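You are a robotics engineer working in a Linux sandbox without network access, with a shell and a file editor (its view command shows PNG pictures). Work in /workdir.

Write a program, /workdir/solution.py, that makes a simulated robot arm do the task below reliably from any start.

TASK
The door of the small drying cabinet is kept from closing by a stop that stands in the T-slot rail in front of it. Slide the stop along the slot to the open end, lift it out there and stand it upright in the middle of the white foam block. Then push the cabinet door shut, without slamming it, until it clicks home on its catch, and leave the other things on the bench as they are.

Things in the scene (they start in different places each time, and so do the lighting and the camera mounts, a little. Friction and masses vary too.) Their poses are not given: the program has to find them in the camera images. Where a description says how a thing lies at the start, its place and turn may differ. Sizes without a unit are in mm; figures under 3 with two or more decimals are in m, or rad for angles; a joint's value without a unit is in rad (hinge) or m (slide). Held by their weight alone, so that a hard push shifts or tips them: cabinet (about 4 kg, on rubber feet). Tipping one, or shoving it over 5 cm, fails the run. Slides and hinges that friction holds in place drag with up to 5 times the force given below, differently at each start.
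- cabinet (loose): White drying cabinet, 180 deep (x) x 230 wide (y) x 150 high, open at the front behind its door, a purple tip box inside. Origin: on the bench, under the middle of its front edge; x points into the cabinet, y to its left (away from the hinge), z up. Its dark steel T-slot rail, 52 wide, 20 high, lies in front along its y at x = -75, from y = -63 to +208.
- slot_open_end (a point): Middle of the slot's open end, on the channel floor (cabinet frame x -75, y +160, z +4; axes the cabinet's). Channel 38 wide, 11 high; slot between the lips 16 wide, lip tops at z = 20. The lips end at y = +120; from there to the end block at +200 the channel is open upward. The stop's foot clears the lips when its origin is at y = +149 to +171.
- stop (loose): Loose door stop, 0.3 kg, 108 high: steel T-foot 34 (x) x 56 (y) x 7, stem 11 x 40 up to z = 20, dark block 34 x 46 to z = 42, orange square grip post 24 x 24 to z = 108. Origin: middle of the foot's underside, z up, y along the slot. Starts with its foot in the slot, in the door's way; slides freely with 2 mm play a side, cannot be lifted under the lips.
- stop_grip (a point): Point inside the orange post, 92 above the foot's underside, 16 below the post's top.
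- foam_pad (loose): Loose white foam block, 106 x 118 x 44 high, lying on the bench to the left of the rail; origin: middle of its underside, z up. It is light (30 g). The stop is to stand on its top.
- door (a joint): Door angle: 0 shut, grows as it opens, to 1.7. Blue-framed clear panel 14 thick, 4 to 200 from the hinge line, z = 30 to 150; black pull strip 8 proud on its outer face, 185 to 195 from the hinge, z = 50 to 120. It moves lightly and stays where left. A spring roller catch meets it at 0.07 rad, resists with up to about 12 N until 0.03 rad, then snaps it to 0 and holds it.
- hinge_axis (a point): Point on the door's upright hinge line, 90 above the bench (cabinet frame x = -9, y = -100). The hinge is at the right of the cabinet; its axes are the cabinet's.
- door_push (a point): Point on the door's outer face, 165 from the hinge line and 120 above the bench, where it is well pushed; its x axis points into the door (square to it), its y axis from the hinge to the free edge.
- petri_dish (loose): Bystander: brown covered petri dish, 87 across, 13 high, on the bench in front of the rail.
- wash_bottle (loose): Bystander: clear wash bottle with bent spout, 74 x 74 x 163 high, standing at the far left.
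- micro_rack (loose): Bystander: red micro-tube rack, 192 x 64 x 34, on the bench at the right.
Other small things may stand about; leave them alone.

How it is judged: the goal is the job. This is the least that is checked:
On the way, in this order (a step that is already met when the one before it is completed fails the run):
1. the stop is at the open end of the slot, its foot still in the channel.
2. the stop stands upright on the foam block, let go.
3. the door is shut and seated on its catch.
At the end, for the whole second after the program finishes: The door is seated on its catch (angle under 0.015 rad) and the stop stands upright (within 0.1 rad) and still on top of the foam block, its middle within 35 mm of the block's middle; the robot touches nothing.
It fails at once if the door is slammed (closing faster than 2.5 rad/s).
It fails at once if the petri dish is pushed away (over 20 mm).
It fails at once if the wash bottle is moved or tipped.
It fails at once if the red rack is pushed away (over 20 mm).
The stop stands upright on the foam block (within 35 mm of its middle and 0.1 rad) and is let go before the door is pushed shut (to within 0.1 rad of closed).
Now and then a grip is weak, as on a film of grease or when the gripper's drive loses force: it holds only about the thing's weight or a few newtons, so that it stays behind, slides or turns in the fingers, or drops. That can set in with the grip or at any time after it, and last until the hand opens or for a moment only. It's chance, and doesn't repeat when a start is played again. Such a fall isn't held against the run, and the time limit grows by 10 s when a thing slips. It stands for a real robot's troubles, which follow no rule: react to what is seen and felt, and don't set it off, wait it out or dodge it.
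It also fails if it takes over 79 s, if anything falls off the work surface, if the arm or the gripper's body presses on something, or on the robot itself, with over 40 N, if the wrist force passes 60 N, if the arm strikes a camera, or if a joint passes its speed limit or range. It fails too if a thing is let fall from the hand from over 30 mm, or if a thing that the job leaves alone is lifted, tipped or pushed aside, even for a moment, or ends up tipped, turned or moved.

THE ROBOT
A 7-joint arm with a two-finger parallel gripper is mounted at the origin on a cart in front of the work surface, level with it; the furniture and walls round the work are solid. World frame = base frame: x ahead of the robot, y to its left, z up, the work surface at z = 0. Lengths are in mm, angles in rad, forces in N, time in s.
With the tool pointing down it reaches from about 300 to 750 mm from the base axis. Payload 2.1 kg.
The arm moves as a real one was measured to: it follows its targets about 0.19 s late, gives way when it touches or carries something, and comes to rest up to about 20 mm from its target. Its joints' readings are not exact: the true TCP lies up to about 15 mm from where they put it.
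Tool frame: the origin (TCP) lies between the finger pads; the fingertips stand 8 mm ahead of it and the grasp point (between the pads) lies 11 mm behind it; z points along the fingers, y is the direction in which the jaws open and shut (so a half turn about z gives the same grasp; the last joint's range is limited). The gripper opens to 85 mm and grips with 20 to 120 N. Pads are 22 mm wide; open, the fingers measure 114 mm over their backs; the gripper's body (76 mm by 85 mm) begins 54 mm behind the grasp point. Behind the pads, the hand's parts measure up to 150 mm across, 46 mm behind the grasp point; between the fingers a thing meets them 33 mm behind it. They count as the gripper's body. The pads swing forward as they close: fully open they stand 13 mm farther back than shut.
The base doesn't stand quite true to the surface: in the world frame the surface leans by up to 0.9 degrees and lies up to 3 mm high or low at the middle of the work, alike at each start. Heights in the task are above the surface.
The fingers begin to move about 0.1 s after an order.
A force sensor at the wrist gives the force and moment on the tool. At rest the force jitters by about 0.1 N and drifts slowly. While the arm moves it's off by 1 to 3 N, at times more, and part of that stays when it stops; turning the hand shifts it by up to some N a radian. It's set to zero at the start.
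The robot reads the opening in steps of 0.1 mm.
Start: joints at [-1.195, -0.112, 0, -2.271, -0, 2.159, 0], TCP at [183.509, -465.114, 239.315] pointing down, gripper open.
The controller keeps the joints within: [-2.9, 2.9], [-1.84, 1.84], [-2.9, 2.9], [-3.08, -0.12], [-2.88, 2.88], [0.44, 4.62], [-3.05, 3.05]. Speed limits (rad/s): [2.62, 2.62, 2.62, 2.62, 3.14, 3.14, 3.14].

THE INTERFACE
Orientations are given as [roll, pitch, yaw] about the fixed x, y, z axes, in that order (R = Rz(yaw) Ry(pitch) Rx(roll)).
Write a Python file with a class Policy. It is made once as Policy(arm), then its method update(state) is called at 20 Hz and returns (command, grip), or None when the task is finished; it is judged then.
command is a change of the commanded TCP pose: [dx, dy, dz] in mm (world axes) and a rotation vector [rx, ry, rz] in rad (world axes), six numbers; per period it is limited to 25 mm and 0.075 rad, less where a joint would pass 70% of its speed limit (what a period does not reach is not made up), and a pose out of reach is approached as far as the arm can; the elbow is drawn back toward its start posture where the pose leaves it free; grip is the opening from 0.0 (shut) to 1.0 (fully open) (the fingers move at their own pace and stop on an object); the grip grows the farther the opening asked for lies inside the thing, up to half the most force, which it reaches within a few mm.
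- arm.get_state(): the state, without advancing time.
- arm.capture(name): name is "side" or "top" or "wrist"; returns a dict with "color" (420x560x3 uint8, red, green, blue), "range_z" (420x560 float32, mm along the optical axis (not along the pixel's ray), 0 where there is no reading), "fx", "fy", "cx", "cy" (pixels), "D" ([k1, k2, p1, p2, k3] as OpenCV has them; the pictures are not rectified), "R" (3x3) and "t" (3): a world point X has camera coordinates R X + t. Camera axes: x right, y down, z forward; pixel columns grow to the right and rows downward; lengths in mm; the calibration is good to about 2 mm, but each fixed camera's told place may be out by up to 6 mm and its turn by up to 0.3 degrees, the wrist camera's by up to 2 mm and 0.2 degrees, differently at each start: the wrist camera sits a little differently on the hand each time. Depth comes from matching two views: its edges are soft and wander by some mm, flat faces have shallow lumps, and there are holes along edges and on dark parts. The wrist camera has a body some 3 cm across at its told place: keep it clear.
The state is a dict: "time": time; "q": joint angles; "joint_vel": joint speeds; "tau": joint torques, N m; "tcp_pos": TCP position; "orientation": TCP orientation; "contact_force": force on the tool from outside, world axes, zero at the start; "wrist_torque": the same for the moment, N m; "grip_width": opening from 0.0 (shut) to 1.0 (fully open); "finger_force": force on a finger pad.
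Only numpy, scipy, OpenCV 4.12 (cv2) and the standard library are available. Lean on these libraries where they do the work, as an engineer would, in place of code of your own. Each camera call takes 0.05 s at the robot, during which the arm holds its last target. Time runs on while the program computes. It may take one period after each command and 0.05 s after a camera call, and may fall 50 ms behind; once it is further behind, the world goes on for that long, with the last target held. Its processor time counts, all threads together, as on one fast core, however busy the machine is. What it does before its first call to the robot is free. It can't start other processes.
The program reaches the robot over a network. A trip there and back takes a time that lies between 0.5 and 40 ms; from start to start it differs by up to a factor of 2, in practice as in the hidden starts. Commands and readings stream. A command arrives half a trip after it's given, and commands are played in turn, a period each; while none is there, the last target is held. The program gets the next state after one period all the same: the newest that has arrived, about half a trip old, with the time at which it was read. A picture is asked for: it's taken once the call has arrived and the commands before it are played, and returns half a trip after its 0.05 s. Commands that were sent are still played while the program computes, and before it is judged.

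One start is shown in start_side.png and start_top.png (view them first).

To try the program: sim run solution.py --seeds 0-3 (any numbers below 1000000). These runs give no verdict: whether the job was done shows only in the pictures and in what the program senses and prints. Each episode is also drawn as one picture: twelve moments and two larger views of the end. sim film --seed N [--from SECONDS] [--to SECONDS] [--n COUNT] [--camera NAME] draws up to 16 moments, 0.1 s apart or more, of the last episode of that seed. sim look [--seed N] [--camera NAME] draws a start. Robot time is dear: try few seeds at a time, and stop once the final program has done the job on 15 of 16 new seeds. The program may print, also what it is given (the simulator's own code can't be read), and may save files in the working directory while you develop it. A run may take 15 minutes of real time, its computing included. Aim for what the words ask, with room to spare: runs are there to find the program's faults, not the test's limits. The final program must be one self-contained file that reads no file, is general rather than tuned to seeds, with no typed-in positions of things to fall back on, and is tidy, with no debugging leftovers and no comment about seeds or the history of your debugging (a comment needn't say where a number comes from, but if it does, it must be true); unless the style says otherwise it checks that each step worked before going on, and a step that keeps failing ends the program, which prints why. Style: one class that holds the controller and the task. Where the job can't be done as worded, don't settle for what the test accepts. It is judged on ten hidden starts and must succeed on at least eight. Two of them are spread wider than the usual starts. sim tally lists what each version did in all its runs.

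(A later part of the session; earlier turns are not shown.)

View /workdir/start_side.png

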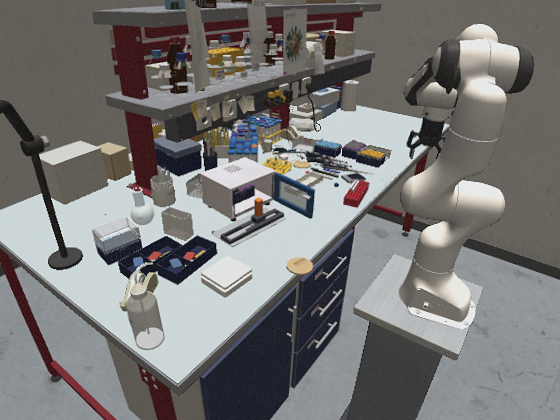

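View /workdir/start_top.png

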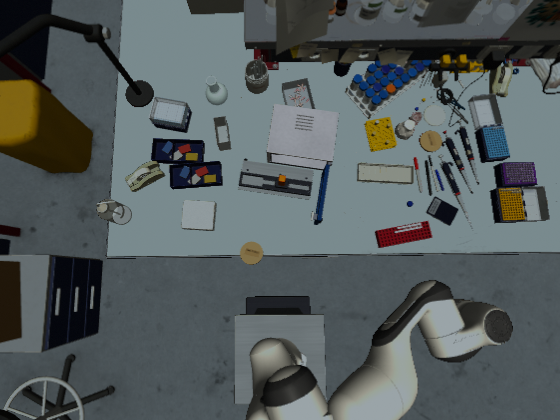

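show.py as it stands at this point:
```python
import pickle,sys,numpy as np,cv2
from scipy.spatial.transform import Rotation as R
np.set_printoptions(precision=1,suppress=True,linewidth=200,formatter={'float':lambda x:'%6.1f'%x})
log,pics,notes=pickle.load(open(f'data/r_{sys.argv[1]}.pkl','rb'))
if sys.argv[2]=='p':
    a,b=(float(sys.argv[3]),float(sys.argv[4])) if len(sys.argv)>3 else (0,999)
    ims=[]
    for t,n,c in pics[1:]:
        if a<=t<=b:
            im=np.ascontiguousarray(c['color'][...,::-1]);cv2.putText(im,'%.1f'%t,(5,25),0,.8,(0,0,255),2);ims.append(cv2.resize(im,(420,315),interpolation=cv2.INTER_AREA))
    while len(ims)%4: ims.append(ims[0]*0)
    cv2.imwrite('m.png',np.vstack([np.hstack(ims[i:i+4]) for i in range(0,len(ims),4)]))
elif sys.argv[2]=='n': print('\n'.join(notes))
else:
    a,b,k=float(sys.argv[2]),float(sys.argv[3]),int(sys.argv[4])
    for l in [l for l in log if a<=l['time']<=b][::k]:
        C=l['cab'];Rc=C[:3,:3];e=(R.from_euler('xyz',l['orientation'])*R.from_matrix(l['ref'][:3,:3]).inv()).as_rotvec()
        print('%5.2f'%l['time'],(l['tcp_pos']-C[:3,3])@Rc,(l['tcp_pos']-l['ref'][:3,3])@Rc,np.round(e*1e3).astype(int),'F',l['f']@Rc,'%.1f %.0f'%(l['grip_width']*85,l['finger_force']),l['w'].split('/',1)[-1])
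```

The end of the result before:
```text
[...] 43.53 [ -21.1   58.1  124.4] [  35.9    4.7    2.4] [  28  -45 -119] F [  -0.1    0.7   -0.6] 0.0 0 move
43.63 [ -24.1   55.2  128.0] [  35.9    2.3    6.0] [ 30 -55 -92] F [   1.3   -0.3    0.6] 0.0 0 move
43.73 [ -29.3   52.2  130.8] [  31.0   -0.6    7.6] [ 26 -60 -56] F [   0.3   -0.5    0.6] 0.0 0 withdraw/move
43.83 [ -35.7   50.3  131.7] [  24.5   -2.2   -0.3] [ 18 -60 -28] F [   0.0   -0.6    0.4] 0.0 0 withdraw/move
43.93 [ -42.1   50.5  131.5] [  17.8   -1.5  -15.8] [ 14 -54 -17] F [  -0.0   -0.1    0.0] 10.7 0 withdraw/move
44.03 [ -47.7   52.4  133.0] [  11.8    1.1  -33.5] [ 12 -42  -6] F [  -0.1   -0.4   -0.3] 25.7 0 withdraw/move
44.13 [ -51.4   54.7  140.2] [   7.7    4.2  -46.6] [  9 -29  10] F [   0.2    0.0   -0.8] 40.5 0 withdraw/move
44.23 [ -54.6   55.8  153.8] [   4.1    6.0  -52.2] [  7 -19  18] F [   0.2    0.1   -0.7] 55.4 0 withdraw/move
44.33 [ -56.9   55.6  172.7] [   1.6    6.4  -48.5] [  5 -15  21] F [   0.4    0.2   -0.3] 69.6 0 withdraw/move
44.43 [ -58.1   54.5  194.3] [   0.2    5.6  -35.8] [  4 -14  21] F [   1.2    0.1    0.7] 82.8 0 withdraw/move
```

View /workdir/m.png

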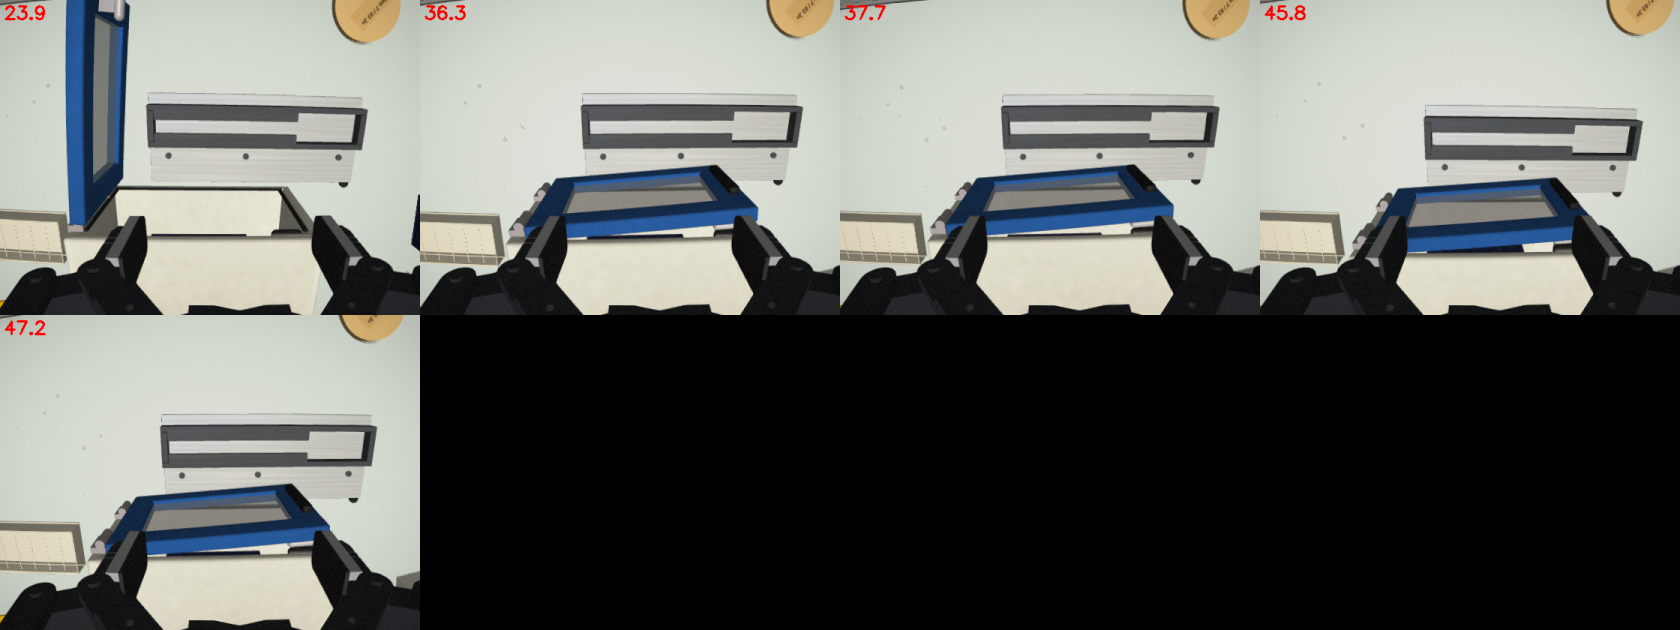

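```bash
cd /workdir; cat > x1.py <<'E'

class Policy(Policy):
    def _task(s):
        s._survey()
        yield from s._inspect_door()
        for T in (s._pose(-110,70,150,pitch=-1.0), s._pose(-100,90,125,pitch=-1.25,yaw=0.0)):
            yield from s._move(s.cabinet@s._pose(-110,70,240,pitch=-1.0)@s._pose(roll=np.pi) if T[2,3]>140 else s.ref,200.)
            if T[2,3]<140: break
            yield from s._move(s.cabinet@s._pose(-70,110,175,pitch=-1.15)@s._pose(roll=np.pi),200.)
            yield from s._wait(.6); s.arm.capture('wrist')
        yield from s._move(s.cabinet@s._pose(-150,20,190,pitch=-0.6,yaw=-1.2)@s._pose(roll=np.pi),200.)
        yield from s._wait(.6); s.arm.capture('wrist')
E
cat solution.py harness.py x1.py > dev1.py; cp data/r_36918.pkl data/r_3a.pkl; sim run dev1.py --seeds 3; python3 -c "
import pickle,cv2,numpy as np
l,p,n=pickle.load(open('data/r_36918.pkl','rb'))
cv2.imwrite('m.png',cv2.resize(np.hstack([c['color'][...,::-1] for t,n,c in p[-2:]]),None,fx=1.6,fy=1.6,interpolation=cv2.INTER_CUBIC))"
```

View /workdir/m.png

```text
seed 3: ran (9.05 s)
  peaks (forces smoothed over 0.04 s; joint_speed as a share of its limit): {'wrist_N': 1.78, 'joint_speed': 0.69}
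  printed:
    id 36918
     0.00 cabinet [ 682.5 -121.3   -0.2] rpy(mrad) [-11  -1 -19]
     0.00 foam block [459.4 344.4  -5.4] rpy(mrad) [ -8   8 834]
     2.38 rail [ 600.8 -126.8    7. ] rpy(mrad) [-36 -20 -23] 30ms
     2.38 door 1.4783
seed 3 drawn, picture: /workdir/pics/film_8_3.png
1 run
```

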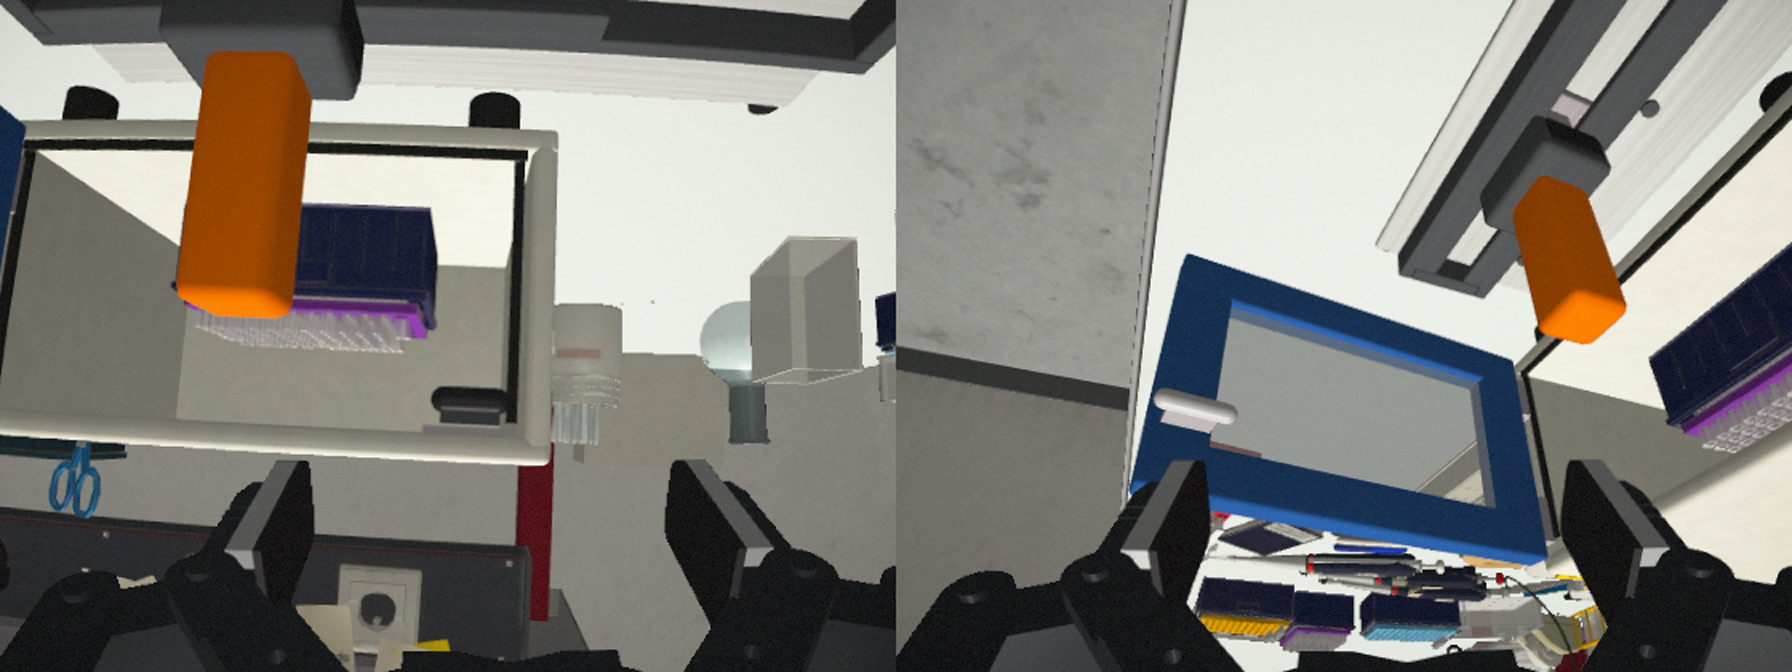

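```bash
cd /workdir; cat > x2.py <<'E'

class Policy(Policy):
    def _shut_door(self, attempt):
        yield from self._inspect_door()
        self.opening = 0.0
        angle = self.door_angle + 0.16
        start = self._push_pose(angle)
        yield from self._move(self._pose(z=TRAVEL_HEIGHT - 30.0 - start[2, 3]) @ start, 250.0)
        self._tare()
        yield from self._move(start, 120.0, limit=12.0)
        self._tare()
        rate = 0.0
        while angle > 0.17:
            rate = min(rate + 0.04, 0.5, (0.5 if MODE=='fast' else 0.12) + 1.5 * (angle - 0.17))
            angle -= rate * PERIOD
            self.ref = self._push_pose(angle)
            yield
        self._tare()
        if MODE=='fast':
            while angle>-0.08 and norm(self._force())<20:
                angle-=.5*PERIOD; self.ref = self._push_pose(angle); yield
            self.soft=True
            yield from self._wait(.7)
        else:
            T=self._door_pose(.07)@self._pose(-7,182,150,pitch=-0.72)@self._pose(roll=np.pi)@self._pose(z=-8)
            yield from self._move(T@self._pose(z=-14),80.)
            yield from self._settle(2.); self._tare(); self.soft=True
            for i in range(90):
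                self.ref=self.ref@self._pose(z=.9); yield
                if norm(self._force())>36: break
        yield from self._move(self._pose(z=20)@self._push_pose(0.25), 80.0, limit=np.inf)
        yield from self._withdraw()
        self.opening=0
        yield from self._hover((self.cabinet @ self._pose(-20, 0.0))[:3, 3])
        v=self._look('wrist');self._find_rail(v)
E
(cat solution.py harness.py x2.py; echo "MODE='fast';VERBOSE=False") > dev1.py; sim run dev1.py --seeds 3; python3 show.py 36918 n | tail -3; python3 show.py 36918 29.5 32 1; cp data/r_36918.pkl data/r_3b.pkl
(cat solution.py harness.py x2.py; echo "MODE='edge';VERBOSE=False") > dev1.py; sim run dev1.py --seeds 3; python3 show.py 36918 n | tail -3; python3 show.py 36918 31.5 37.5 2; cp data/r_36918.pkl data/r_3c.pkl
```

```text
seed 3: ran (35.72 s, 0.09 s of it while the program computed)
  peaks (forces smoothed over 0.04 s; joint_speed as a share of its limit): {'wrist_N': 18.9, 'joint_speed': 0.51}
  printed:
    Done: the stop stands on the foam and the door is on its catch.
    id 36918
seed 3 drawn, picture: /workdir/pics/film_9_3.png
1 run
23.82 rail [ 601.5 -126.9    7.5] rpy(mrad) [-36 -20 -21] 28ms
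23.82 door 1.4809
34.33 rail [ 600.3 -128.9    6. ] rpy(mrad) [-38 -20 -23] 28ms
29.53 [-116.6   26.3  127.0] [ -22.0  -10.4    5.0] [ -2   1 129] F [  -0.8    0.0   -0.0] -0.0 0 shut_door
29.58 [-114.1   28.8  126.9] [ -23.0  -10.0    4.9] [ -2   1 128] F [  -0.9   -0.1    0.2] -0.0 0 shut_door
29.63 [-111.7   31.0  126.7] [ -24.1   -9.7    4.7] [ -3   1 128] F [  -0.7    0.1    0.1] -0.0 0 shut_door
29.68 [-109.5   33.2  126.4] [ -25.4   -9.5    4.4] [ -5   2 128] F [  -0.5    0.2   -0.0] -0.0 0 shut_door
29.73 [-107.1   35.4  126.1] [ -26.6   -9.2    4.1] [ -6   4 129] F [  -0.7    0.4    0.2] -0.0 0 shut_door
29.78 [-104.4   37.4  125.7] [ -27.6   -8.9    3.7] [ -7   5 129] F [  -0.9    0.6    0.1] -0.0 0 shut_door
29.83 [-101.4   39.5  125.5] [ -28.3   -8.5    3.5] [ -8   7 130] F [  -0.9    0.5   -0.0] 0.0 0 shut_door
29.88 [ -98.2   41.4  125.2] [ -28.8   -8.1    3.2] [ -9   8 131] F [  -0.6    0.2    0.3] 0.0 0 shut_door
29.93 [ -94.7   43.3  124.9] [ -29.0   -7.7    2.9] [-10  10 132] F [  -0.3    0.2    0.7] 0.0 0 shut_door
29.98 [ -90.9   45.1  124.7] [ -29.1   -7.3    2.7] [-10  11 133] F [  -0.9    0.3    0.8] 0.0 0 shut_door
30.03 [ -87.0   46.9  124.4] [ -28.9   -6.7    2.4] [-11  12 134] F [  -1.1    0.6    0.9] 0.0 0 shut_door
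30.08 [ -82.8   48.8  124.2] [ -28.6   -6.0    2.2] [-11  13 134] F [  -0.9    1.1    0.6] 0.0 0 shut_door
30.13 [ -78.5   50.8  124.0] [ -28.1   -5.0    2.0] [-11  13 135] F [   0.1    0.2   -0.3] 0.0 0 shut_door
30.18 [ -74.1   52.7  123.9] [ -27.6   -4.2    1.9] [-11  13 136] F [   0.1   -0.0   -0.2] 0.0 0 shut_door
30.23 [ -69.6   54.4  123.7] [ -27.2   -3.3    1.7] [-10  13 136] F [  -0.3   -0.0    0.1] 0.0 0 shut_door
30.28 [ -65.3   55.8  123.5] [ -26.7   -2.7    1.5] [-10  14 136] F [  -0.6   -0.1    0.2] 0.0 0 shut_door
30.33 [ -60.9   57.0  123.3] [ -26.4   -2.2    1.3] [-10  14 137] F [  -0.6   -0.3   -0.2] 0.0 0 shut_door
30.38 [ -56.7   58.0  123.0] [ -26.1   -1.8    1.0] [ -9  14 136] F [  -0.5   -0.2   -0.3] 0.0 0 shut_door
30.43 [ -52.4   58.8  122.8] [ -25.9   -1.5    0.8] [ -9  14 136] F [   0.2   -0.2   -0.5] 0.0 0 shut_door
30.48 [ -48.1   59.5  122.5] [ -25.6   -1.2    0.5] [ -8  14 136] F [   0.3   -0.2   -1.0] 0.0 0 shut_door
30.53 [ -43.7   60.0  122.3] [ -25.2   -1.0    0.3] [ -8  13 136] F [  -0.1   -0.1   -1.0] 0.0 0 shut_door
30.58 [ -39.3   60.5  122.1] [ -24.8   -0.7    0.1] [ -8  12 135] F [   0.1   -0.0   -0.5] 0.0 0 shut_door
30.63 [ -36.9   61.0  121.6] [ -22.4   -0.1   -0.4] [ -7  13 110] F [  -2.7    0.2    1.6] 0.0 3 wait
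30.68 [ -34.7   61.6  121.6] [ -20.2    0.5   -0.4] [-6 12 85] F [  -6.6    0.6    3.8] 0.0 4 wait
30.73 [ -32.4   62.1  121.6] [ -17.9    1.0   -0.4] [-5 10 60] F [  -6.9    0.7    3.6] 0.0 3 wait
30.78 [ -29.4   62.6  121.7] [ -14.9    1.5   -0.3] [-4  7 40] F [  -3.8    0.5    1.6] -0.0 1 wait
30.83 [ -26.4   62.9  121.4] [ -11.9    1.7   -0.6] [-3  6 27] F [  -9.0    0.8    7.0] -0.0 10 wait
30.88 [ -26.6   62.9  121.4] [ -12.1    1.8   -0.6] [-1 11 17] F [ -14.6    1.1   11.6] -0.0 7 wait
30.93 [ -26.8   62.9  121.5] [ -12.2    1.8   -0.5] [ 0 12 12] F [ -11.5    1.1    7.5] -0.0 6 wait
30.98 [ -26.7   62.9  121.5] [ -12.2    1.8   -0.5] [ 1 12  8] F [ -10.4    1.4    5.9] -0.0 6 wait
31.03 [ -26.7   63.0  121.5] [ -12.2    1.8   -0.5] [ 2 12  6] F [ -10.5    1.7    6.1] -0.0 6 wait
31.08 [ -26.7   63.0  121.5] [ -12.2    1.8   -0.5] [ 2 11  4] F [ -10.5    1.7    6.0] -0.0 6 wait
31.13 [ -26.7   63.0  121.5] [ -12.2    1.8   -0.5] [ 3 11  3] F [ -10.6    1.7    5.9] -0.0 6 wait
31.18 [ -26.7   63.0  121.6] [ -12.2    1.9   -0.4] [ 3 11  1] F [ -10.9    1.7    5.8] -0.0 6 wait
31.23 [ -26.7   63.0  121.6] [ -12.2    1.9   -0.4] [ 3 11  0] F [ -11.2    1.8    5.7] -0.0 6 wait
31.28 [ -26.7   63.1  121.6] [ -12.2    1.9   -0.4] [ 3 11 -1] F [ -11.5    1.8    5.6] -0.0 6 wait
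31.33 [ -26.6   63.1  121.6] [ -11.7    2.0   -0.5] [ 3 11 -4] F [ -11.6    1.8    5.5] -0.0 6 move
31.38 [ -26.6   63.0  121.7] [ -10.6    2.2   -0.9] [  3  10 -12] F [ -11.7    1.8    5.3] -0.0 6 move
31.43 [ -26.6   63.0  121.7] [  -8.9    2.6   -1.5] [  3  10 -23] F [ -11.9    1.9    5.2] -0.0 6 move
31.48 [ -26.6   63.1  121.7] [  -6.6    3.2   -2.4] [  3   9 -37] F [ -12.0    1.8    5.0] -0.0 6 move
31.53 [ -26.6   63.1  121.7] [  -3.8    3.8   -3.4] [  3   9 -55] F [ -11.9    1.8    4.6] -0.0 6 move
31.58 [ -26.5   63.1  121.8] [  -0.6    4.5   -4.5] [  4   8 -75] F [ -11.9    1.8    3.9] -0.0 6 move
31.63 [ -26.6   63.1  121.8] [   2.9    5.2   -5.8] [  3   7 -94] F [ -11.6    1.6    3.0] -0.0 6 move
31.68 [ -26.6   62.8  121.9] [   6.6    5.8   -7.1] [   0    7 -108] F [ -10.5    2.1    1.8] -0.0 5 move
31.73 [ -26.8   62.6  122.1] [  10.3    6.5   -8.4] [  -2    7 -120] F [  -8.1    2.3   -0.1] 0.0 4 move
31.78 [ -26.9   62.3  122.2] [  14.1    7.1   -9.8] [  -3    6 -129] F [  -5.1    2.0   -2.6] 0.0 2 move
31.83 [ -27.1   61.8  122.5] [  17.9    7.4  -10.9] [  -1    6 -136] F [  -2.8    2.0   -3.9] 0.0 1 move
31.88 [ -27.2   60.8  123.5] [  21.7    7.3  -11.5] [   1    4 -140] F [  -1.6    1.8   -3.7] 0.0 1 move
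31.93 [ -27.3   59.3  125.3] [  25.3    6.6  -11.1] [   4    0 -142] F [  -0.8    1.1   -3.0] 0.0 1 move
31.98 [ -27.6   57.3  127.9] [  28.5    5.4   -9.8] [   6   -5 -141] F [   0.1    0.5   -1.8] -0.0 0 move
seed 3: ran (54.12 s, 0.23 s of it while the program computed)
  peaks (forces smoothed over 0.04 s; joint_speed as a share of its limit): {'wrist_N': 40.79, 'joint_speed': 0.71}
  printed:
    16.2 s: the stop stayed behind when lifted
    Done: the stop stands on the foam and the door is on its catch.
    id 36918
seed 3 drawn, picture: /workdir/pics/film_10_3.png
1 run
36.90 rail [ 601.8 -126.3    7.4] rpy(mrad) [-36 -21 -19] 40ms
36.90 door 1.4777
52.67 rail [ 599.9 -128.4    6.5] rpy(mrad) [-39 -19 -22] 32ms
31.52 [-134.3  458.8  140.4] [   2.2   -2.7    5.5] [-10  -4   2] F [  -0.1    0.4   -0.2] 23.2 59 stand_on_foam/set_down
31.62 [-135.7  459.5  138.2] [   0.8   -2.1    5.0] [-13  -1   3] F [  -0.1   -0.0    0.0] 23.2 59 stand_on_foam/set_down
31.73 [-136.7  459.6  136.3] [  -0.1   -2.0    5.0] [-16   1   3] F [   0.1    0.2    0.0] 23.2 59 stand_on_foam/set_down
31.82 [-137.1  459.3  134.9] [  -0.4   -2.4    5.3] [-18   2   4] F [  -0.2   -0.2   -0.1] 23.2 59 stand_on_foam/set_down
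31.93 [-137.1  458.8  133.6] [  -0.4   -3.0    5.8] [-19   3   3] F [  -0.2    0.1   -0.3] 23.2 59 stand_on_foam/set_down
32.02 [-136.4  458.8  132.2] [   0.4   -3.0    6.2] [-19   2   2] F [  -0.1    0.0    0.0] 23.2 59 stand_on_foam/set_down
32.12 [-135.6  459.5  130.6] [   1.3   -2.3    6.5] [-16   0   1] F [  -0.1   -0.3    0.1] 23.2 59 stand_on_foam/set_down
32.23 [-135.0  460.6  128.7] [   1.9   -1.2    6.4] [-11  -1  -2] F [  -0.3   -0.2    0.1] 23.2 59 stand_on_foam/set_down
32.33 [-134.2  461.7  128.4] [   2.7   -0.3    7.8] [-7 -2 -5] F [  -0.3   -0.9    2.4] 23.2 59 stand_on_foam/set_down
32.42 [-133.7  462.5  128.3] [   3.2    0.6    9.5] [-3 -4 -7] F [  -0.8   -1.2    3.5] 23.2 59 stand_on_foam/set_down
32.52 [-133.4  463.1  128.2] [   0.1    0.2   -0.0] [ 1  0 -1] F [  -0.7   -1.6    5.0] 23.2 60 stand_on_foam/withdraw/wait
32.62 [-133.4  463.3  128.0] [   0.1    0.5   -0.3] [ 3 -1 -2] F [  -0.6   -1.5    5.6] 26.8 0 stand_on_foam/withdraw/wait
32.73 [-133.3  464.5  126.6] [   0.2    1.7   -1.7] [ 6 -3 -2] F [   0.2   -0.3    3.9] 41.5 0 stand_on_foam/withdraw/wait
32.83 [-133.6  465.2  125.2] [  -0.1    2.4   -3.1] [ 6 -3 -2] F [  -0.1   -0.1    3.8] 56.2 0 stand_on_foam/withdraw/wait
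32.92 [-133.8  465.2  124.5] [  -0.3    2.4   -3.7] [ 5 -2 -2] F [  -0.1   -0.1    3.5] 60.0 0 stand_on_foam/withdraw/wait
33.02 [-133.7  464.9  124.5] [  -0.1    2.1   -6.0] [ 5 -2 -2] F [  -0.1   -0.0    3.7] 60.0 0 stand_on_foam/withdraw/move
33.12 [-133.4  464.5  124.4] [   0.3    1.8  -11.7] [ 4 -3 -3] F [  -0.1    0.1    3.7] 60.0 0 stand_on_foam/withdraw/move
33.23 [-133.1  464.2  124.4] [   0.7    1.5  -19.7] [ 4 -3 -4] F [  -0.1    0.0    3.4] 60.0 0 stand_on_foam/withdraw/move
33.33 [-132.6  464.4  125.8] [   1.5    1.8  -27.5] [ 5 -5 -5] F [  -0.1   -0.3    3.3] 60.0 0 stand_on_foam/withdraw/move
33.42 [-131.5  465.1  130.5] [   2.8    2.6  -32.0] [ 8 -9 -6] F [  -0.1   -0.6    2.8] 60.0 0 stand_on_foam/withdraw/move
33.52 [-131.0  465.4  139.0] [   3.5    3.0  -31.5] [  9 -11  -6] F [   0.2   -0.4    3.6] 60.0 0 stand_on_foam/withdraw/move
33.62 [-130.8  465.3  150.3] [   3.8    2.9  -25.8] [  8 -12  -6] F [   0.6   -0.3    3.2] 60.0 0 stand_on_foam/withdraw/move
33.73 [-131.2  464.9  162.1] [   3.5    2.6  -16.2] [  7 -12  -5] F [   0.7    0.4    3.3] 60.0 0 stand_on_foam/withdraw/move
33.83 [-131.9  464.3  172.1] [   2.6    2.0  -10.8] [  6 -11  -4] F [   0.3    0.3    4.0] 60.0 0 stand_on_foam/withdraw/move
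33.92 [-132.9  463.5  178.6] [   1.3    1.5  -15.8] [  5 -10  -3] F [  -0.2    0.1    3.9] 63.5 0 stand_on_foam/withdraw/move
34.02 [-134.1  462.5  182.3] [  -0.3    0.8  -27.0] [ 2 -7 -2] F [  -0.1   -0.2    3.6] 77.2 0 stand_on_foam/withdraw/move
34.12 [-134.7  461.6  187.7] [  -1.2    0.3  -36.6] [-1 -2 -2] F [   0.2   -0.6    2.9] 84.9 0 stand_on_foam/withdraw/move
34.23 [-134.2  461.2  197.8] [  -1.1    0.2  -38.0] [-3  1 -1] F [   0.2   -0.3    2.8] 85.0 0 stand_on_foam/withdraw/move
34.33 [-133.2  461.1  212.0] [  -0.2    0.2  -28.5] [-4  1 -1] F [   0.4   -0.1    2.8] 85.0 0 stand_on_foam/withdraw/move
34.42 [-132.4  461.0  227.0] [   0.7    0.1  -13.4] [-3 -1 -1] F [  -0.6   -0.3    3.6] 85.0 0 stand_on_foam/withdraw/wait
34.52 [-132.1  460.9  238.3] [   0.9    0.0   -2.1] [ 0 -4 -1] F [  -0.0    0.3    4.5] 85.0 0 stand_on_foam/withdraw/wait
34.62 [-132.6  460.6  243.1] [   0.4   -0.2    2.7] [ 1 -5 -1] F [  -0.1   -0.3    4.0] 85.0 0 stand_on_foam/withdraw/wait
34.80 [-133.4  460.4  243.2] [  -1.1    4.1    3.0] [ 0 -3  0] F [  -0.2   -0.1    3.6] 85.0 0 inspect_door/hover/move
34.90 [-133.5  460.2  243.2] [  -3.3   16.8    3.3] [-1 -4 -1] F [   0.0    0.0    3.6] 85.0 0 inspect_door/hover/move
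35.00 [-132.7  458.5  242.8] [  -5.8   35.2    3.5] [-2 -5 -1] F [  -0.2    0.7    3.6] 85.0 0 inspect_door/hover/move
35.10 [-130.1  452.3  240.8] [  -7.5   55.4    2.2] [-6 -4  0] F [  -0.7    1.3    4.1] 85.0 0 inspect_door/hover/move
35.20 [-126.1  438.6  237.4] [  -8.5   72.9   -0.3] [-12   0   0] F [  -0.5    1.3    3.6] 85.0 0 inspect_door/hover/move
35.30 [-120.4  416.0  234.6] [  -8.5   85.6   -2.0] [-18   5  -2] F [  -0.2    2.0    3.3] 85.0 0 inspect_door/hover/move
35.40 [-113.5  385.6  233.4] [  -7.8   93.2   -2.1] [-23   9  -4] F [   0.8    1.7    3.5] 85.0 0 inspect_door/hover/move
35.50 [-106.6  349.4  233.4] [  -7.3   96.6   -1.1] [-25  12  -7] F [  -0.6    0.9    3.2] 85.0 0 inspect_door/hover/move
35.60 [-100.2  309.6  233.8] [  -7.5   97.0    0.5] [-26  14  -9] F [  -0.8    0.7    4.1] 85.0 0 inspect_door/hover/move
35.70 [ -94.9  268.1  234.1] [  -8.6   95.2    1.9] [-25  15 -11] F [   0.6   -0.0    3.9] 85.0 0 inspect_door/hover/move
35.80 [ -90.4  226.4  233.8] [ -10.2   91.5    2.8] [-23  16 -12] F [   0.6   -0.8    3.6] 85.0 0 inspect_door/hover/move
35.90 [ -86.3  185.5  233.2] [ -11.8   85.8    3.1] [-20  16 -12] F [  -0.3   -0.4    3.0] 85.0 0 inspect_door/hover/move
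36.00 [ -82.4  146.5  232.2] [ -13.1   78.2    3.1] [-16  15 -12] F [   0.5    0.5    4.8] 85.0 0 inspect_door/hover/move
36.10 [ -80.8  110.5  231.2] [ -15.7   68.4    2.7] [-11  13 -11] F [   0.4    0.2    4.0] 85.0 0 inspect_door/hover/move
36.20 [ -80.6   78.6  230.7] [ -18.7   56.7    2.8] [ -6  11 -10] F [  -0.1   -0.3    3.7] 85.0 0 inspect_door/hover/move
36.30 [ -79.1   51.5  230.9] [ -19.4   42.5    3.5] [-1  6 -9] F [   0.2   -0.2    3.9] 85.0 0 inspect_door/hover/move
36.40 [ -76.4   30.1  231.0] [ -17.4   25.6    3.7] [ 1  2 -7] F [  -0.1   -1.2    3.3] 85.0 0 inspect_door/hover/move
36.50 [ -73.1   15.2  230.4] [ -14.1   10.7    3.0] [ 2  0 -5] F [  -0.5   -1.9    3.9] 85.0 0 inspect_door/hover/wait
36.60 [ -70.1    7.4  229.2] [ -11.1    3.0    1.8] [ 1 -1 -3] F [  -0.4   -1.0    3.6] 85.0 0 inspect_door/hover/wait
36.70 [ -67.4    6.0  227.9] [  -8.4    1.5    0.6] [ 0  0 -1] F [  -0.5   -0.5    3.6] 85.0 0 inspect_door/hover/wait
36.80 [ -64.5    8.1  227.1] [  -5.5    3.6   -0.2] [-1  0  3] F [  -0.3   -0.3    3.5] 85.0 0 inspect_door/hover/wait
36.90 [ -57.8   18.3  228.8] [  -2.6    6.2   -0.5] [-2  1  4] F [  -0.5   -0.1    3.6] 85.0 0 move
37.07 [ -54.5   18.4  228.6] [   2.2    8.2   -0.3] [ -5   4 -17] F [  -0.1   -0.1    3.6] 85.0 0 move
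37.17 [ -53.6   16.9  228.6] [   5.8   10.2    0.5] [-10   9 -56] F [   0.3    0.1    3.4] 75.1 0 move
37.27 [ -53.8   14.2  228.4] [   9.4   12.6    1.5] [ -16   17 -100] F [   0.2    0.3    3.6] 61.1 0 move
37.37 [ -54.5    9.7  228.2] [  13.6   14.5    2.8] [ -21   25 -143] F [   0.5    0.5    4.2] 46.3 0 move
37.47 [ -55.9    3.3  227.8] [  17.9   15.6    4.1] [ -26   35 -183] F [   0.7    0.0    4.2] 30.8 0 move
```

```bash
cd /workdir; python3 show.py 3c n; python3 show.py 3c 9 18 3; python3 show.py 3c 44.6 50.5 2
```

```text
 0.00 cabinet [ 682.5 -121.3   -0.2] rpy(mrad) [-11  -1 -19]
 0.00 foam block [459.4 344.4  -5.4] rpy(mrad) [ -8   8 834]
 3.43 foam block [477.8 346.1   1.6] rpy(mrad) [-37 -12 857]
 5.55 stop in cab [-65.   20.9  10.6] rpy(mrad) [-37 -18  19] | foam [-302.1 -328.5   -0.2] rpy(mrad) [ -33   17 -857]
 5.55 rail [ 602.4 -125.1    8.2] rpy(mrad) [-34 -21 -19] 32ms
 5.55 stop in cab [-74.8  27.6   4.4] rpy(mrad) [0 0 0] | foam [-301.  -327.8   -0.3] rpy(mrad) [ -19   15 -875]
 7.22 stop in cab [-76.   30.8   3.6] rpy(mrad) [0 0 0] | foam [-299.3 -324.8   -1.1] rpy(mrad) [ -19   15 -875]
 9.54 held [ -3.7  -0.  -77.7] rpy(mrad) [ 0 21  0] shift 4.1 cab [-77.   30.4   3.6] w 23.6 ff 23
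 9.54 rail [ 601.2 -118.2    6.9] rpy(mrad) [-29 -22 -14] 140ms
 9.54 held [ -3.5   0.  -77.8] rpy(mrad) [ 0 19  0] shift 0.2 cab [-75.3  23.8   4.5] w 23.6 ff 23
12.68 rail [ 605.3 -115.3    8.7] rpy(mrad) [-25 -25 -11] 60ms
12.68 held [ -0.8   0.  -75.7] rpy(mrad) [0 1 0] shift 3.4 cab [-77.6 113.3   4.8] w 23.6 ff 23
14.86 rail [ 607.2 -115.1    9.3] rpy(mrad) [-24 -26 -10] 60ms
14.86 held [ -1.5  -0.  -77.1] rpy(mrad) [ 0 13  0] shift 1.5 cab [-76.5 158.6   4.4] w 23.6 ff 24
16.18 held [ -0.7   0.  -83.9] rpy(mrad) [0 2 0] shift 6.9 cab [-75.1 160.6  22.5] w 23.1 ff 65
20.09 foam block [477.9 345.7   1.3] rpy(mrad) [-39 -11 842]
21.82 stop in cab [-73.5 157.    5.1] rpy(mrad) [0 0 0] | foam [-187.7 -244.9   -0.1] rpy(mrad) [  -7   10 -852]
21.82 rail [ 608.6 -123.    11.2] rpy(mrad) [-30 -27 -21] 28ms
21.82 stop in cab [-76.8 163.4   4.4] rpy(mrad) [0 0 0] | foam [-188.1 -245.4   -0.1] rpy(mrad) [ -13    9 -863]
23.23 stop in cab [-78.4 167.1   4.1] rpy(mrad) [0 0 0] | foam [-186.4 -241.7   -0.4] rpy(mrad) [ -13    9 -863]
26.35 held [ -2.4  -0.  -77. ] rpy(mrad) [ 0 14  0] shift 2.6 cab [-80.4 167.1   3.9] w 23.2 ff 59
26.35 rail [ 607.4 -115.1    9.5] rpy(mrad) [-24 -26  -9] 76ms
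26.35 held [ -2.5  -0.  -76.9] rpy(mrad) [ 0 15  0] shift 0.1 cab [-77.  160.1   4.5] w 23.2 ff 59
27.74 held [ -2.9  -0.  -76.9] rpy(mrad) [ 0 19  0] shift 0.4 cab [-80.  160.5  30.3] w 23.2 ff 59
30.96 held [ -2.1  -0.  -77. ] rpy(mrad) [ 0 11  0] shift 0.8 cab [-133.2  456.7   67.6] w 23.2 ff 59
30.96 foam block [474.9 349.1   1.4] rpy(mrad) [-35 -12 854]
34.67 foam block [478.3 346.5   2.2] rpy(mrad) [-38 -12 843]
34.67 stop in cab [-130.7  462.8   51.9] rpy(mrad) [-13   8   0] | foam [ 4.1 -0.4 44.5] rpy(mrad) [ -21   18 -852]
36.90 rail [ 601.8 -126.3    7.4] rpy(mrad) [-36 -21 -19] 40ms
36.90 door 1.4777
52.67 rail [ 599.9 -128.4    6.5] rpy(mrad) [-39 -19 -22] 32ms
 9.04 [ -74.9   30.6   81.1] [   1.1   -0.2    1.6] [-2 -7  1] F [   0.4   -0.1   -0.0] 45.3 0 grasp/wait
 9.19 [ -74.4   30.6   81.3] [   1.6   -0.3    1.8] [-2 -7  1] F [  -1.2   -0.8    6.6] 23.2 53 grasp/wait
 9.34 [ -73.9   30.5   81.5] [   2.1   -0.3    1.9] [-2 -8  1] F [  -0.5   -0.5    1.4] 23.2 59 grasp/wait
 9.49 [ -73.9   30.5   81.4] [   2.1   -0.3    1.8] [-2 -8  1] F [  -0.1   -0.3    1.0] 23.6 26 grasp/wait
 9.88 [ -72.4   24.4   82.3] [   2.1   -2.1    1.8] [-2 -7  1] F [   0.1   -0.4    1.2] 23.6 23 slide_to_open_end/move
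10.03 [ -72.4   24.4   82.3] [   2.0   -6.9    1.6] [-2 -6  0] F [  -0.1   -0.7    1.5] 23.6 23 slide_to_open_end/move
10.18 [ -72.3   25.4   82.3] [   2.0  -13.4    1.4] [-2 -5 -2] F [  -0.2   -1.4    1.9] 23.6 23 slide_to_open_end/move
10.33 [ -71.7   29.8   82.3] [   2.5  -18.3    1.1] [-1 -3 -3] F [  -0.0   -2.0    2.0] 23.6 23 slide_to_open_end/move
10.48 [ -70.5   38.2   82.4] [   3.4  -20.4    0.9] [ 1 -1 -3] F [  -0.5   -1.6    1.6] 23.6 23 slide_to_open_end/move
10.63 [ -70.0   49.5   82.2] [   3.8  -20.3    0.3] [ 2  2 -2] F [  -0.1   -1.4    1.7] 23.6 23 slide_to_open_end/move
10.78 [ -69.9   61.5   81.7] [   3.7  -19.5   -0.5] [ 2  6 -2] F [   0.4   -1.0    1.6] 23.6 23 slide_to_open_end/move
10.93 [ -70.6   73.1   81.0] [   2.8  -18.5   -1.5] [ 2 10 -1] F [   0.4   -1.2    2.0] 23.6 23 slide_to_open_end/move
11.08 [ -71.5   83.7   80.3] [   1.8  -17.2   -2.5] [ 1 15 -1] F [   0.3   -1.0    1.7] 23.6 23 slide_to_open_end/move
11.23 [ -72.2   93.3   79.9] [   0.9  -15.0   -3.2] [ 0 18 -1] F [   0.3   -0.8    2.1] 23.6 23 slide_to_open_end/move
11.38 [ -72.6  101.5   79.8] [   0.4  -11.8   -3.5] [-1 19 -1] F [   0.9   -0.9    1.4] 23.6 23 slide_to_open_end/move
11.53 [ -72.7  108.0   80.0] [   0.3   -7.0   -3.3] [-1 17  0] F [   0.6   -0.8    0.5] 23.6 23 slide_to_open_end/move
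11.68 [ -73.0  112.0   80.2] [   0.0   -3.0   -3.1] [-1 13  0] F [   0.9   -0.9    0.0] 23.6 23 slide_to_open_end/settle/wait
11.83 [ -73.7  113.5   80.4] [  -0.7   -1.5   -2.9] [-1  8  0] F [   0.7   -0.9   -0.7] 23.6 23 slide_to_open_end/settle/wait
11.98 [ -74.4  113.8   80.7] [  -1.4   -1.2   -2.6] [-1  5  0] F [   1.1   -0.6   -1.2] 23.6 23 slide_to_open_end/settle
12.13 [ -75.0  114.4   81.1] [  -2.0   -0.6   -2.2] [0 4 0] F [   0.7   -0.7   -1.5] 23.6 23 slide_to_open_end/settle
12.28 [ -75.2  115.3   81.4] [  -2.2    0.3   -2.0] [0 3 0] F [   0.5   -0.7   -1.7] 23.6 22 slide_to_open_end/settle
12.43 [ -75.1  115.8   81.7] [  -2.0    0.8   -1.6] [0 2 1] F [   0.5   -0.5   -1.8] 23.6 23 slide_to_open_end/settle
12.58 [ -74.8  116.0   82.2] [  -1.7    1.0   -1.1] [0 1 1] F [   0.4   -0.4   -1.9] 23.6 23 slide_to_open_end/settle
12.81 [ -77.9  113.6   80.8] [  -1.5   -0.2   -0.5] [ 0 -1  1] F [   0.4   -0.4   -1.9] 23.6 23 slide_to_open_end/move
12.96 [ -77.8  113.6   80.9] [  -1.7   -5.8   -0.4] [-1 -3  1] F [   0.4   -0.4   -1.9] 23.6 23 slide_to_open_end/move
13.11 [ -77.8  115.0   80.9] [  -2.1  -13.0   -0.4] [-2 -6  0] F [   0.5   -1.0   -1.7] 23.6 23 slide_to_open_end/move
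13.26 [ -77.9  120.4   81.1] [  -2.6  -17.6   -0.2] [-2 -9 -1] F [   0.3   -1.1   -1.6] 23.6 23 slide_to_open_end/move
13.41 [ -77.8  129.4   81.7] [  -3.0  -18.3    0.4] [ -2 -14  -1] F [   0.5   -1.0   -1.5] 23.6 23 slide_to_open_end/move
13.56 [ -77.2  139.7   82.7] [  -2.7  -15.8    1.5] [ -2 -19   0] F [   0.4   -0.5   -2.4] 23.6 23 slide_to_open_end/move
13.71 [ -76.0  149.2   84.3] [  -1.7  -10.5    3.1] [ -1 -24   0] F [   0.4   -0.5   -1.6] 23.6 22 slide_to_open_end/move
13.86 [ -75.5  155.6   85.4] [  -1.2   -4.4    4.1] [  0 -21   1] F [   0.3   -0.7   -1.4] 23.6 21 slide_to_open_end/settle/wait
14.01 [ -74.8  157.8   85.4] [  -0.5   -2.2    4.2] [ -1 -15   1] F [  -0.0   -0.4   -0.0] 23.6 21 slide_to_open_end/settle/wait
14.16 [ -74.3  157.7   85.4] [   0.0   -2.3    4.2] [-2 -9  1] F [  -0.6   -0.3    1.0] 23.6 22 slide_to_open_end/settle
14.31 [ -73.6  157.9   85.4] [   0.7   -2.1    4.2] [-3 -5  1] F [  -0.5   -0.6    1.8] 23.6 23 slide_to_open_end/settle
14.46 [ -73.1  158.4   84.8] [   1.1   -1.6    3.5] [-3 -2  2] F [  -0.4   -0.9    2.0] 23.6 23 slide_to_open_end/settle
14.61 [ -72.9  158.7   83.6] [   1.4   -1.3    2.4] [-3 -1  2] F [  -0.1   -1.1    2.2] 23.6 24 slide_to_open_end/settle
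14.76 [ -72.9  158.8   82.6] [   1.4   -1.2    1.4] [-3  1  2] F [  -0.0   -1.0    2.1] 23.6 24 slide_to_open_end/settle
14.97 [ -74.9  159.1   81.3] [   1.1   -0.8   -0.1] [-3  2  2] F [   0.3   -1.3    2.2] 23.6 24 lift/move
15.12 [ -74.9  159.4   81.3] [   1.1   -0.6   -3.7] [-3  2  2] F [   0.2   -1.4    2.2] 23.6 24 lift/move
15.28 [ -74.9  159.5   81.4] [   1.1   -0.4   -9.1] [-3  2  2] F [   0.1   -1.1    1.7] 23.6 24 lift/move
15.43 [ -74.9  159.9   81.4] [   1.1   -0.1  -15.3] [-3  2  3] F [   0.4   -0.7   -0.3] 23.6 24 lift/move
15.57 [ -75.3  160.6   81.9] [   0.7    0.6  -20.7] [-3  6  3] F [   0.4   -0.6   -2.2] 23.6 24 lift/move
15.72 [ -75.1  161.1   85.8] [   0.9    1.1  -21.1] [-3  9  1] F [   0.6   -0.4   -2.1] 23.6 21 lift/move
15.88 [ -75.0  161.1   93.4] [   1.1    1.1  -15.2] [-2  8 -1] F [   0.2   -0.3   -3.8] 23.1 65 lift/move
16.02 [ -74.9  161.0  100.7] [   1.2    1.1   -8.0] [-2  6 -3] F [   0.2   -0.5   -3.8] 23.1 65 lift/wait
16.18 [ -74.2  160.9  106.0] [   0.0    0.0    0.0] [0 0 0] F [   0.2   -0.3   -3.5] 23.1 65 wait
16.39 [ -73.7  160.4  108.5] [   0.5   -0.4    2.5] [ 0 -2 -1] F [   0.3   -0.2   -1.8] 26.5 0 wait
16.54 [ -72.5  160.3  111.1] [   1.7   -0.5    5.1] [ 1 -7 -2] F [  -0.0   -0.3    0.1] 48.6 0 wait
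16.69 [ -72.1  160.5  112.4] [   2.2   -0.3    6.4] [  1 -10  -1] F [   0.0   -0.1    0.2] 60.0 0 wait
16.84 [ -72.7  160.7  112.2] [   1.6   -0.2    1.0] [ 0 -8 -1] F [   0.2   -0.0   -0.1] 60.0 0 move
16.99 [ -73.7  160.8  111.8] [   0.5   -0.1  -11.8] [ 0 -4 -1] F [   0.2    0.1    0.1] 60.0 0 move
17.14 [ -75.4  160.9  112.9] [  -1.3   -0.1  -25.5] [ 0  2 -1] F [   0.5    0.2   -0.5] 60.0 0 move
17.29 [ -76.6  160.8  121.4] [  -2.5   -0.2  -29.4] [-1  5 -2] F [   0.3   -0.4   -1.0] 60.0 0 move
17.44 [ -75.7  160.7  136.7] [  -1.6   -0.3  -19.3] [-2  3 -3] F [   0.2   -0.4   -0.3] 60.0 0 move
17.59 [ -74.9  160.7  151.0] [  -1.1   -0.0  -15.2] [-2 -1 -4] F [   0.1   -0.1    0.3] 60.0 0 move
17.74 [ -75.3  160.8  159.1] [  -2.1    0.6  -30.3] [-2 -2 -5] F [   0.4   -0.2    0.2] 77.2 0 move
17.89 [ -75.0  160.3  170.7] [  -2.5    0.7  -43.9] [-3  3 -6] F [  -0.4    0.2   -0.8] 85.0 0 move
44.62 [ -44.6   70.3  146.3] [  -1.4   -9.8  -20.3] [ -1 147  12] F [   0.5    0.1   -0.3] 0.0 0 settle/wait
44.72 [ -45.7   69.4  149.9] [  -2.5  -10.6  -16.7] [  1 125   7] F [   0.7   -0.4   -0.4] 0.0 0 settle/wait
44.82 [ -46.3   69.7  153.1] [  -3.1  -10.3  -13.4] [  5 104   2] F [   0.8   -0.5   -0.3] 0.0 0 settle/wait
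44.92 [ -46.9   69.5  155.8] [  -3.7  -10.6  -10.7] [ 7 83 -6] F [   0.9   -0.4   -0.3] 0.0 0 settle
45.02 [ -47.3   69.0  157.8] [  -4.1  -11.1   -8.7] [  2  65 -13] F [   0.2   -0.4   -0.5] 0.0 0 settle
45.12 [ -45.7   70.2  159.6] [  -2.6   -9.9   -7.0] [-10  45  -6] F [   0.5   -0.5   -0.5] 0.0 0 settle
45.22 [ -42.6   72.5  161.6] [   0.5   -7.6   -5.0] [-17  26   2] F [   0.8   -0.4   -0.6] 0.0 0 settle
45.32 [ -39.9   75.5  163.6] [   3.3   -4.6   -3.0] [-22  10   8] F [   1.1   -0.3   -0.3] 0.0 0 settle
45.42 [ -38.2   78.6  165.5] [   5.0   -1.4   -1.1] [-22  -1  12] F [   0.9   -0.1   -0.4] 0.0 0 settle
45.52 [ -37.1   81.0  167.4] [   6.1    1.0    0.9] [-21  -7  14] F [   0.6   -0.1   -0.2] 0.0 0 settle
45.62 [ -36.4   82.3  169.1] [   6.8    2.2    2.6] [-22 -10  16] F [   0.7   -0.3   -0.3] 0.0 0 settle
45.72 [ -36.1   82.4  170.2] [   7.1    2.3    3.7] [-22 -12  16] F [   0.8   -0.4   -0.1] 0.0 0 settle
45.82 [ -36.6   81.7  170.4] [   6.6    1.7    3.9] [-18 -12  10] F [   1.0   -0.4   -0.0] 0.0 0 settle
45.92 [ -38.2   80.7  169.6] [   5.0    0.6    3.1] [-13 -10   2] F [   0.9   -0.3   -0.2] 0.0 0 settle
46.02 [ -40.0   79.6  168.6] [   3.1   -0.5    2.0] [-8 -6 -3] F [   0.8   -0.2   -0.3] 0.0 0 settle
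46.12 [ -41.7   79.0  167.5] [   0.3   -1.1    2.3] [-4 -3 -6] F [  -0.3    0.1   -0.1] 0.0 0 shut_door
46.22 [ -43.0   79.1  166.6] [  -2.1   -1.1    2.8] [-1 -1 -6] F [  -0.0    0.1   -0.1] 0.0 0 shut_door
46.32 [ -43.4   79.6  165.8] [  -3.8   -0.7    3.4] [ 2 -1 -6] F [  -0.1   -0.0   -0.0] 0.0 0 shut_door
46.42 [ -43.3   80.3  165.5] [  -4.9   -0.1    4.4] [ 4 -2 -4] F [   0.1    0.1    0.1] 0.0 0 shut_door
46.52 [ -42.9   80.7  165.5] [  -5.6    0.2    5.7] [ 5 -4 -3] F [   0.1   -0.2   -0.1] 0.0 0 shut_door
46.62 [ -42.2   80.9  165.8] [  -6.2    0.3    7.4] [ 5 -6 -2] F [  -0.1   -0.1   -0.1] 0.0 0 shut_door
46.72 [ -41.6   81.0  166.0] [  -6.7    0.4    8.9] [ 6 -9 -1] F [  -0.0   -0.1    0.1] 0.0 0 shut_door
46.82 [ -41.1   81.1  165.3] [  -7.4    0.4    9.6] [  6 -10   0] F [   0.0   -0.1    0.4] 0.0 0 shut_door
46.92 [ -40.9   81.4  163.4] [  -8.3    0.6    9.0] [ 7 -9  1] F [   0.1    0.1    0.2] 0.0 0 shut_door
47.02 [ -40.7   81.6  160.3] [  -9.4    0.7    7.3] [ 6 -7  3] F [  -0.3   -0.1   -0.0] 0.0 0 shut_door
47.12 [ -39.8   81.5  157.1] [  -9.6    0.6    5.4] [ 5 -4  5] F [  -0.1   -0.3   -0.1] 0.0 0 shut_door
47.22 [ -37.7   81.5  154.6] [  -8.7    0.5    4.3] [ 4 -3  5] F [  -3.2    0.5    4.6] -0.0 6 shut_door
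47.32 [ -37.2   81.7  154.9] [  -9.4    0.5    5.9] [ 3 -2  4] F [  -9.7   -0.1    6.5] -0.0 5 shut_door
47.42 [ -37.0   81.7  154.9] [ -10.4    0.5    7.3] [ 3 -1  3] F [ -10.5    0.1    7.1] -0.0 6 shut_door
47.52 [ -37.0   81.7  154.9] [ -11.6    0.4    8.7] [3 0 2] F [ -10.8    0.1    7.2] -0.0 6 shut_door
47.62 [ -36.9   81.7  154.9] [ -12.6    0.3   10.0] [2 1 1] F [ -10.6    0.0    7.2] -0.0 6 shut_door
47.72 [ -36.7   81.7  154.9] [ -13.6    0.3   11.4] [ 2  1 -1] F [ -11.2    0.2    8.3] -0.0 7 shut_door
47.82 [ -36.5   81.7  154.9] [ -14.7    0.2   12.7] [ 1  2 -2] F [ -12.8    0.4    9.5] -0.0 8 shut_door
47.92 [ -36.4   81.8  154.9] [ -15.7    0.2   14.1] [ 1  2 -3] F [ -14.5    0.5   10.8] -0.0 9 shut_door
48.02 [ -35.3   81.8  154.9] [ -15.8    0.0   15.5] [ 0  1 -3] F [  -8.9    0.2    7.6] -0.0 5 shut_door
48.12 [ -32.5   82.0  154.8] [ -14.2    0.2   16.7] [ 0 -2 -2] F [  -8.0    0.3    8.7] -0.0 6 shut_door
48.22 [ -28.5   82.3  154.8] [ -11.4    0.4   18.0] [ 2 -8  0] F [  -5.5    0.2    8.1] -0.0 4 shut_door
48.32 [ -23.9   82.5  153.7] [  -7.9    0.5   18.3] [  3 -14   2] F [ -10.0    0.1   14.6] -0.0 16 shut_door
48.42 [ -23.9   82.5  154.1] [  -9.1    0.5   20.1] [  3 -12   0] F [ -16.5    0.8   16.1] -0.0 12 shut_door
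48.52 [ -23.8   82.5  154.2] [ -10.2    0.4   21.5] [  4 -11  -1] F [ -17.2    0.9   17.6] -0.0 12 shut_door
48.62 [ -23.9   82.5  154.2] [ -11.5    0.3   22.8] [  3 -10  -2] F [ -16.2    0.8   17.4] -0.0 12 shut_door
48.72 [ -23.9   82.5  154.2] [ -12.7    0.2   24.2] [ 3 -9 -3] F [ -15.8    0.8   18.1] -0.0 12 shut_door
48.82 [ -23.8   82.5  154.2] [ -13.8    0.2   25.5] [ 2 -8 -4] F [ -15.8    0.8   19.0] -0.0 12 shut_door
48.92 [ -23.8   82.5  154.1] [ -15.0    0.1   26.8] [ 1 -7 -4] F [ -16.2    0.8   20.2] -0.0 13 shut_door
49.02 [ -23.8   82.6  154.2] [ -16.1    0.1   28.2] [ 0 -6 -5] F [ -16.8    0.8   21.5] -0.0 14 shut_door
49.12 [ -23.7   82.6  154.1] [ -17.2    0.0   29.5] [-1 -5 -5] F [ -17.7    0.7   23.0] -0.0 15 shut_door
49.22 [ -23.6   82.7  154.1] [ -18.3   -0.0   30.8] [-1 -5 -5] F [ -18.9    0.6   24.9] -0.0 16 shut_door
49.32 [ -23.5   82.7  154.1] [ -19.4   -0.1   32.2] [ 0 -5 -5] F [ -20.3    0.4   26.8] -0.0 17 shut_door
49.42 [ -23.5   82.7  154.0] [ -20.6   -0.2   33.5] [ 2 -6 -5] F [ -21.4    0.4   28.3] -0.0 18 shut_door
49.52 [ -23.5   82.8  153.9] [ -19.3    0.6   33.0] [  4 -15  -7] F [ -22.4    0.4   29.8] -0.0 19 move
49.62 [ -23.5   82.8  154.0] [ -15.7    2.4   31.8] [  8 -38 -15] F [ -22.9    0.4   30.6] -0.0 19 move
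49.72 [ -23.4   82.6  154.0] [ -10.3    5.0   30.2] [ 11 -69 -22] F [ -23.2    1.5   30.9] -0.0 20 move
49.82 [ -23.2   82.5  154.2] [  -3.5    8.3   28.1] [  13 -104  -23] F [ -24.1    2.2   32.5] -0.0 20 move
49.92 [ -23.0   82.2  154.6] [   4.2   12.0   26.0] [  15 -134  -19] F [ -19.3    2.3   28.6] -0.0 16 move
50.02 [ -22.6   82.1  155.2] [  12.7   15.9   24.0] [  19 -159  -16] F [ -14.2    3.1   25.4] -0.0 14 move
50.12 [ -22.2   81.9  155.9] [  21.0   20.0   21.9] [  25 -181  -18] F [  -9.4    4.2   22.1] -0.0 10 move
50.22 [ -22.2   82.1  156.4] [  28.6   24.1   20.0] [  27 -200  -23] F [  -3.5    5.3   17.9] -0.0 7 move
50.32 [ -22.0   82.2  156.7] [  35.5   27.6   18.1] [  27 -212  -27] F [  -0.5    6.3   15.7] -0.0 6 move
50.42 [ -24.6   79.8  155.4] [  38.2   28.0   15.1] [  25 -212  -30] F [   0.4    6.2   12.8] -0.0 5 move
```

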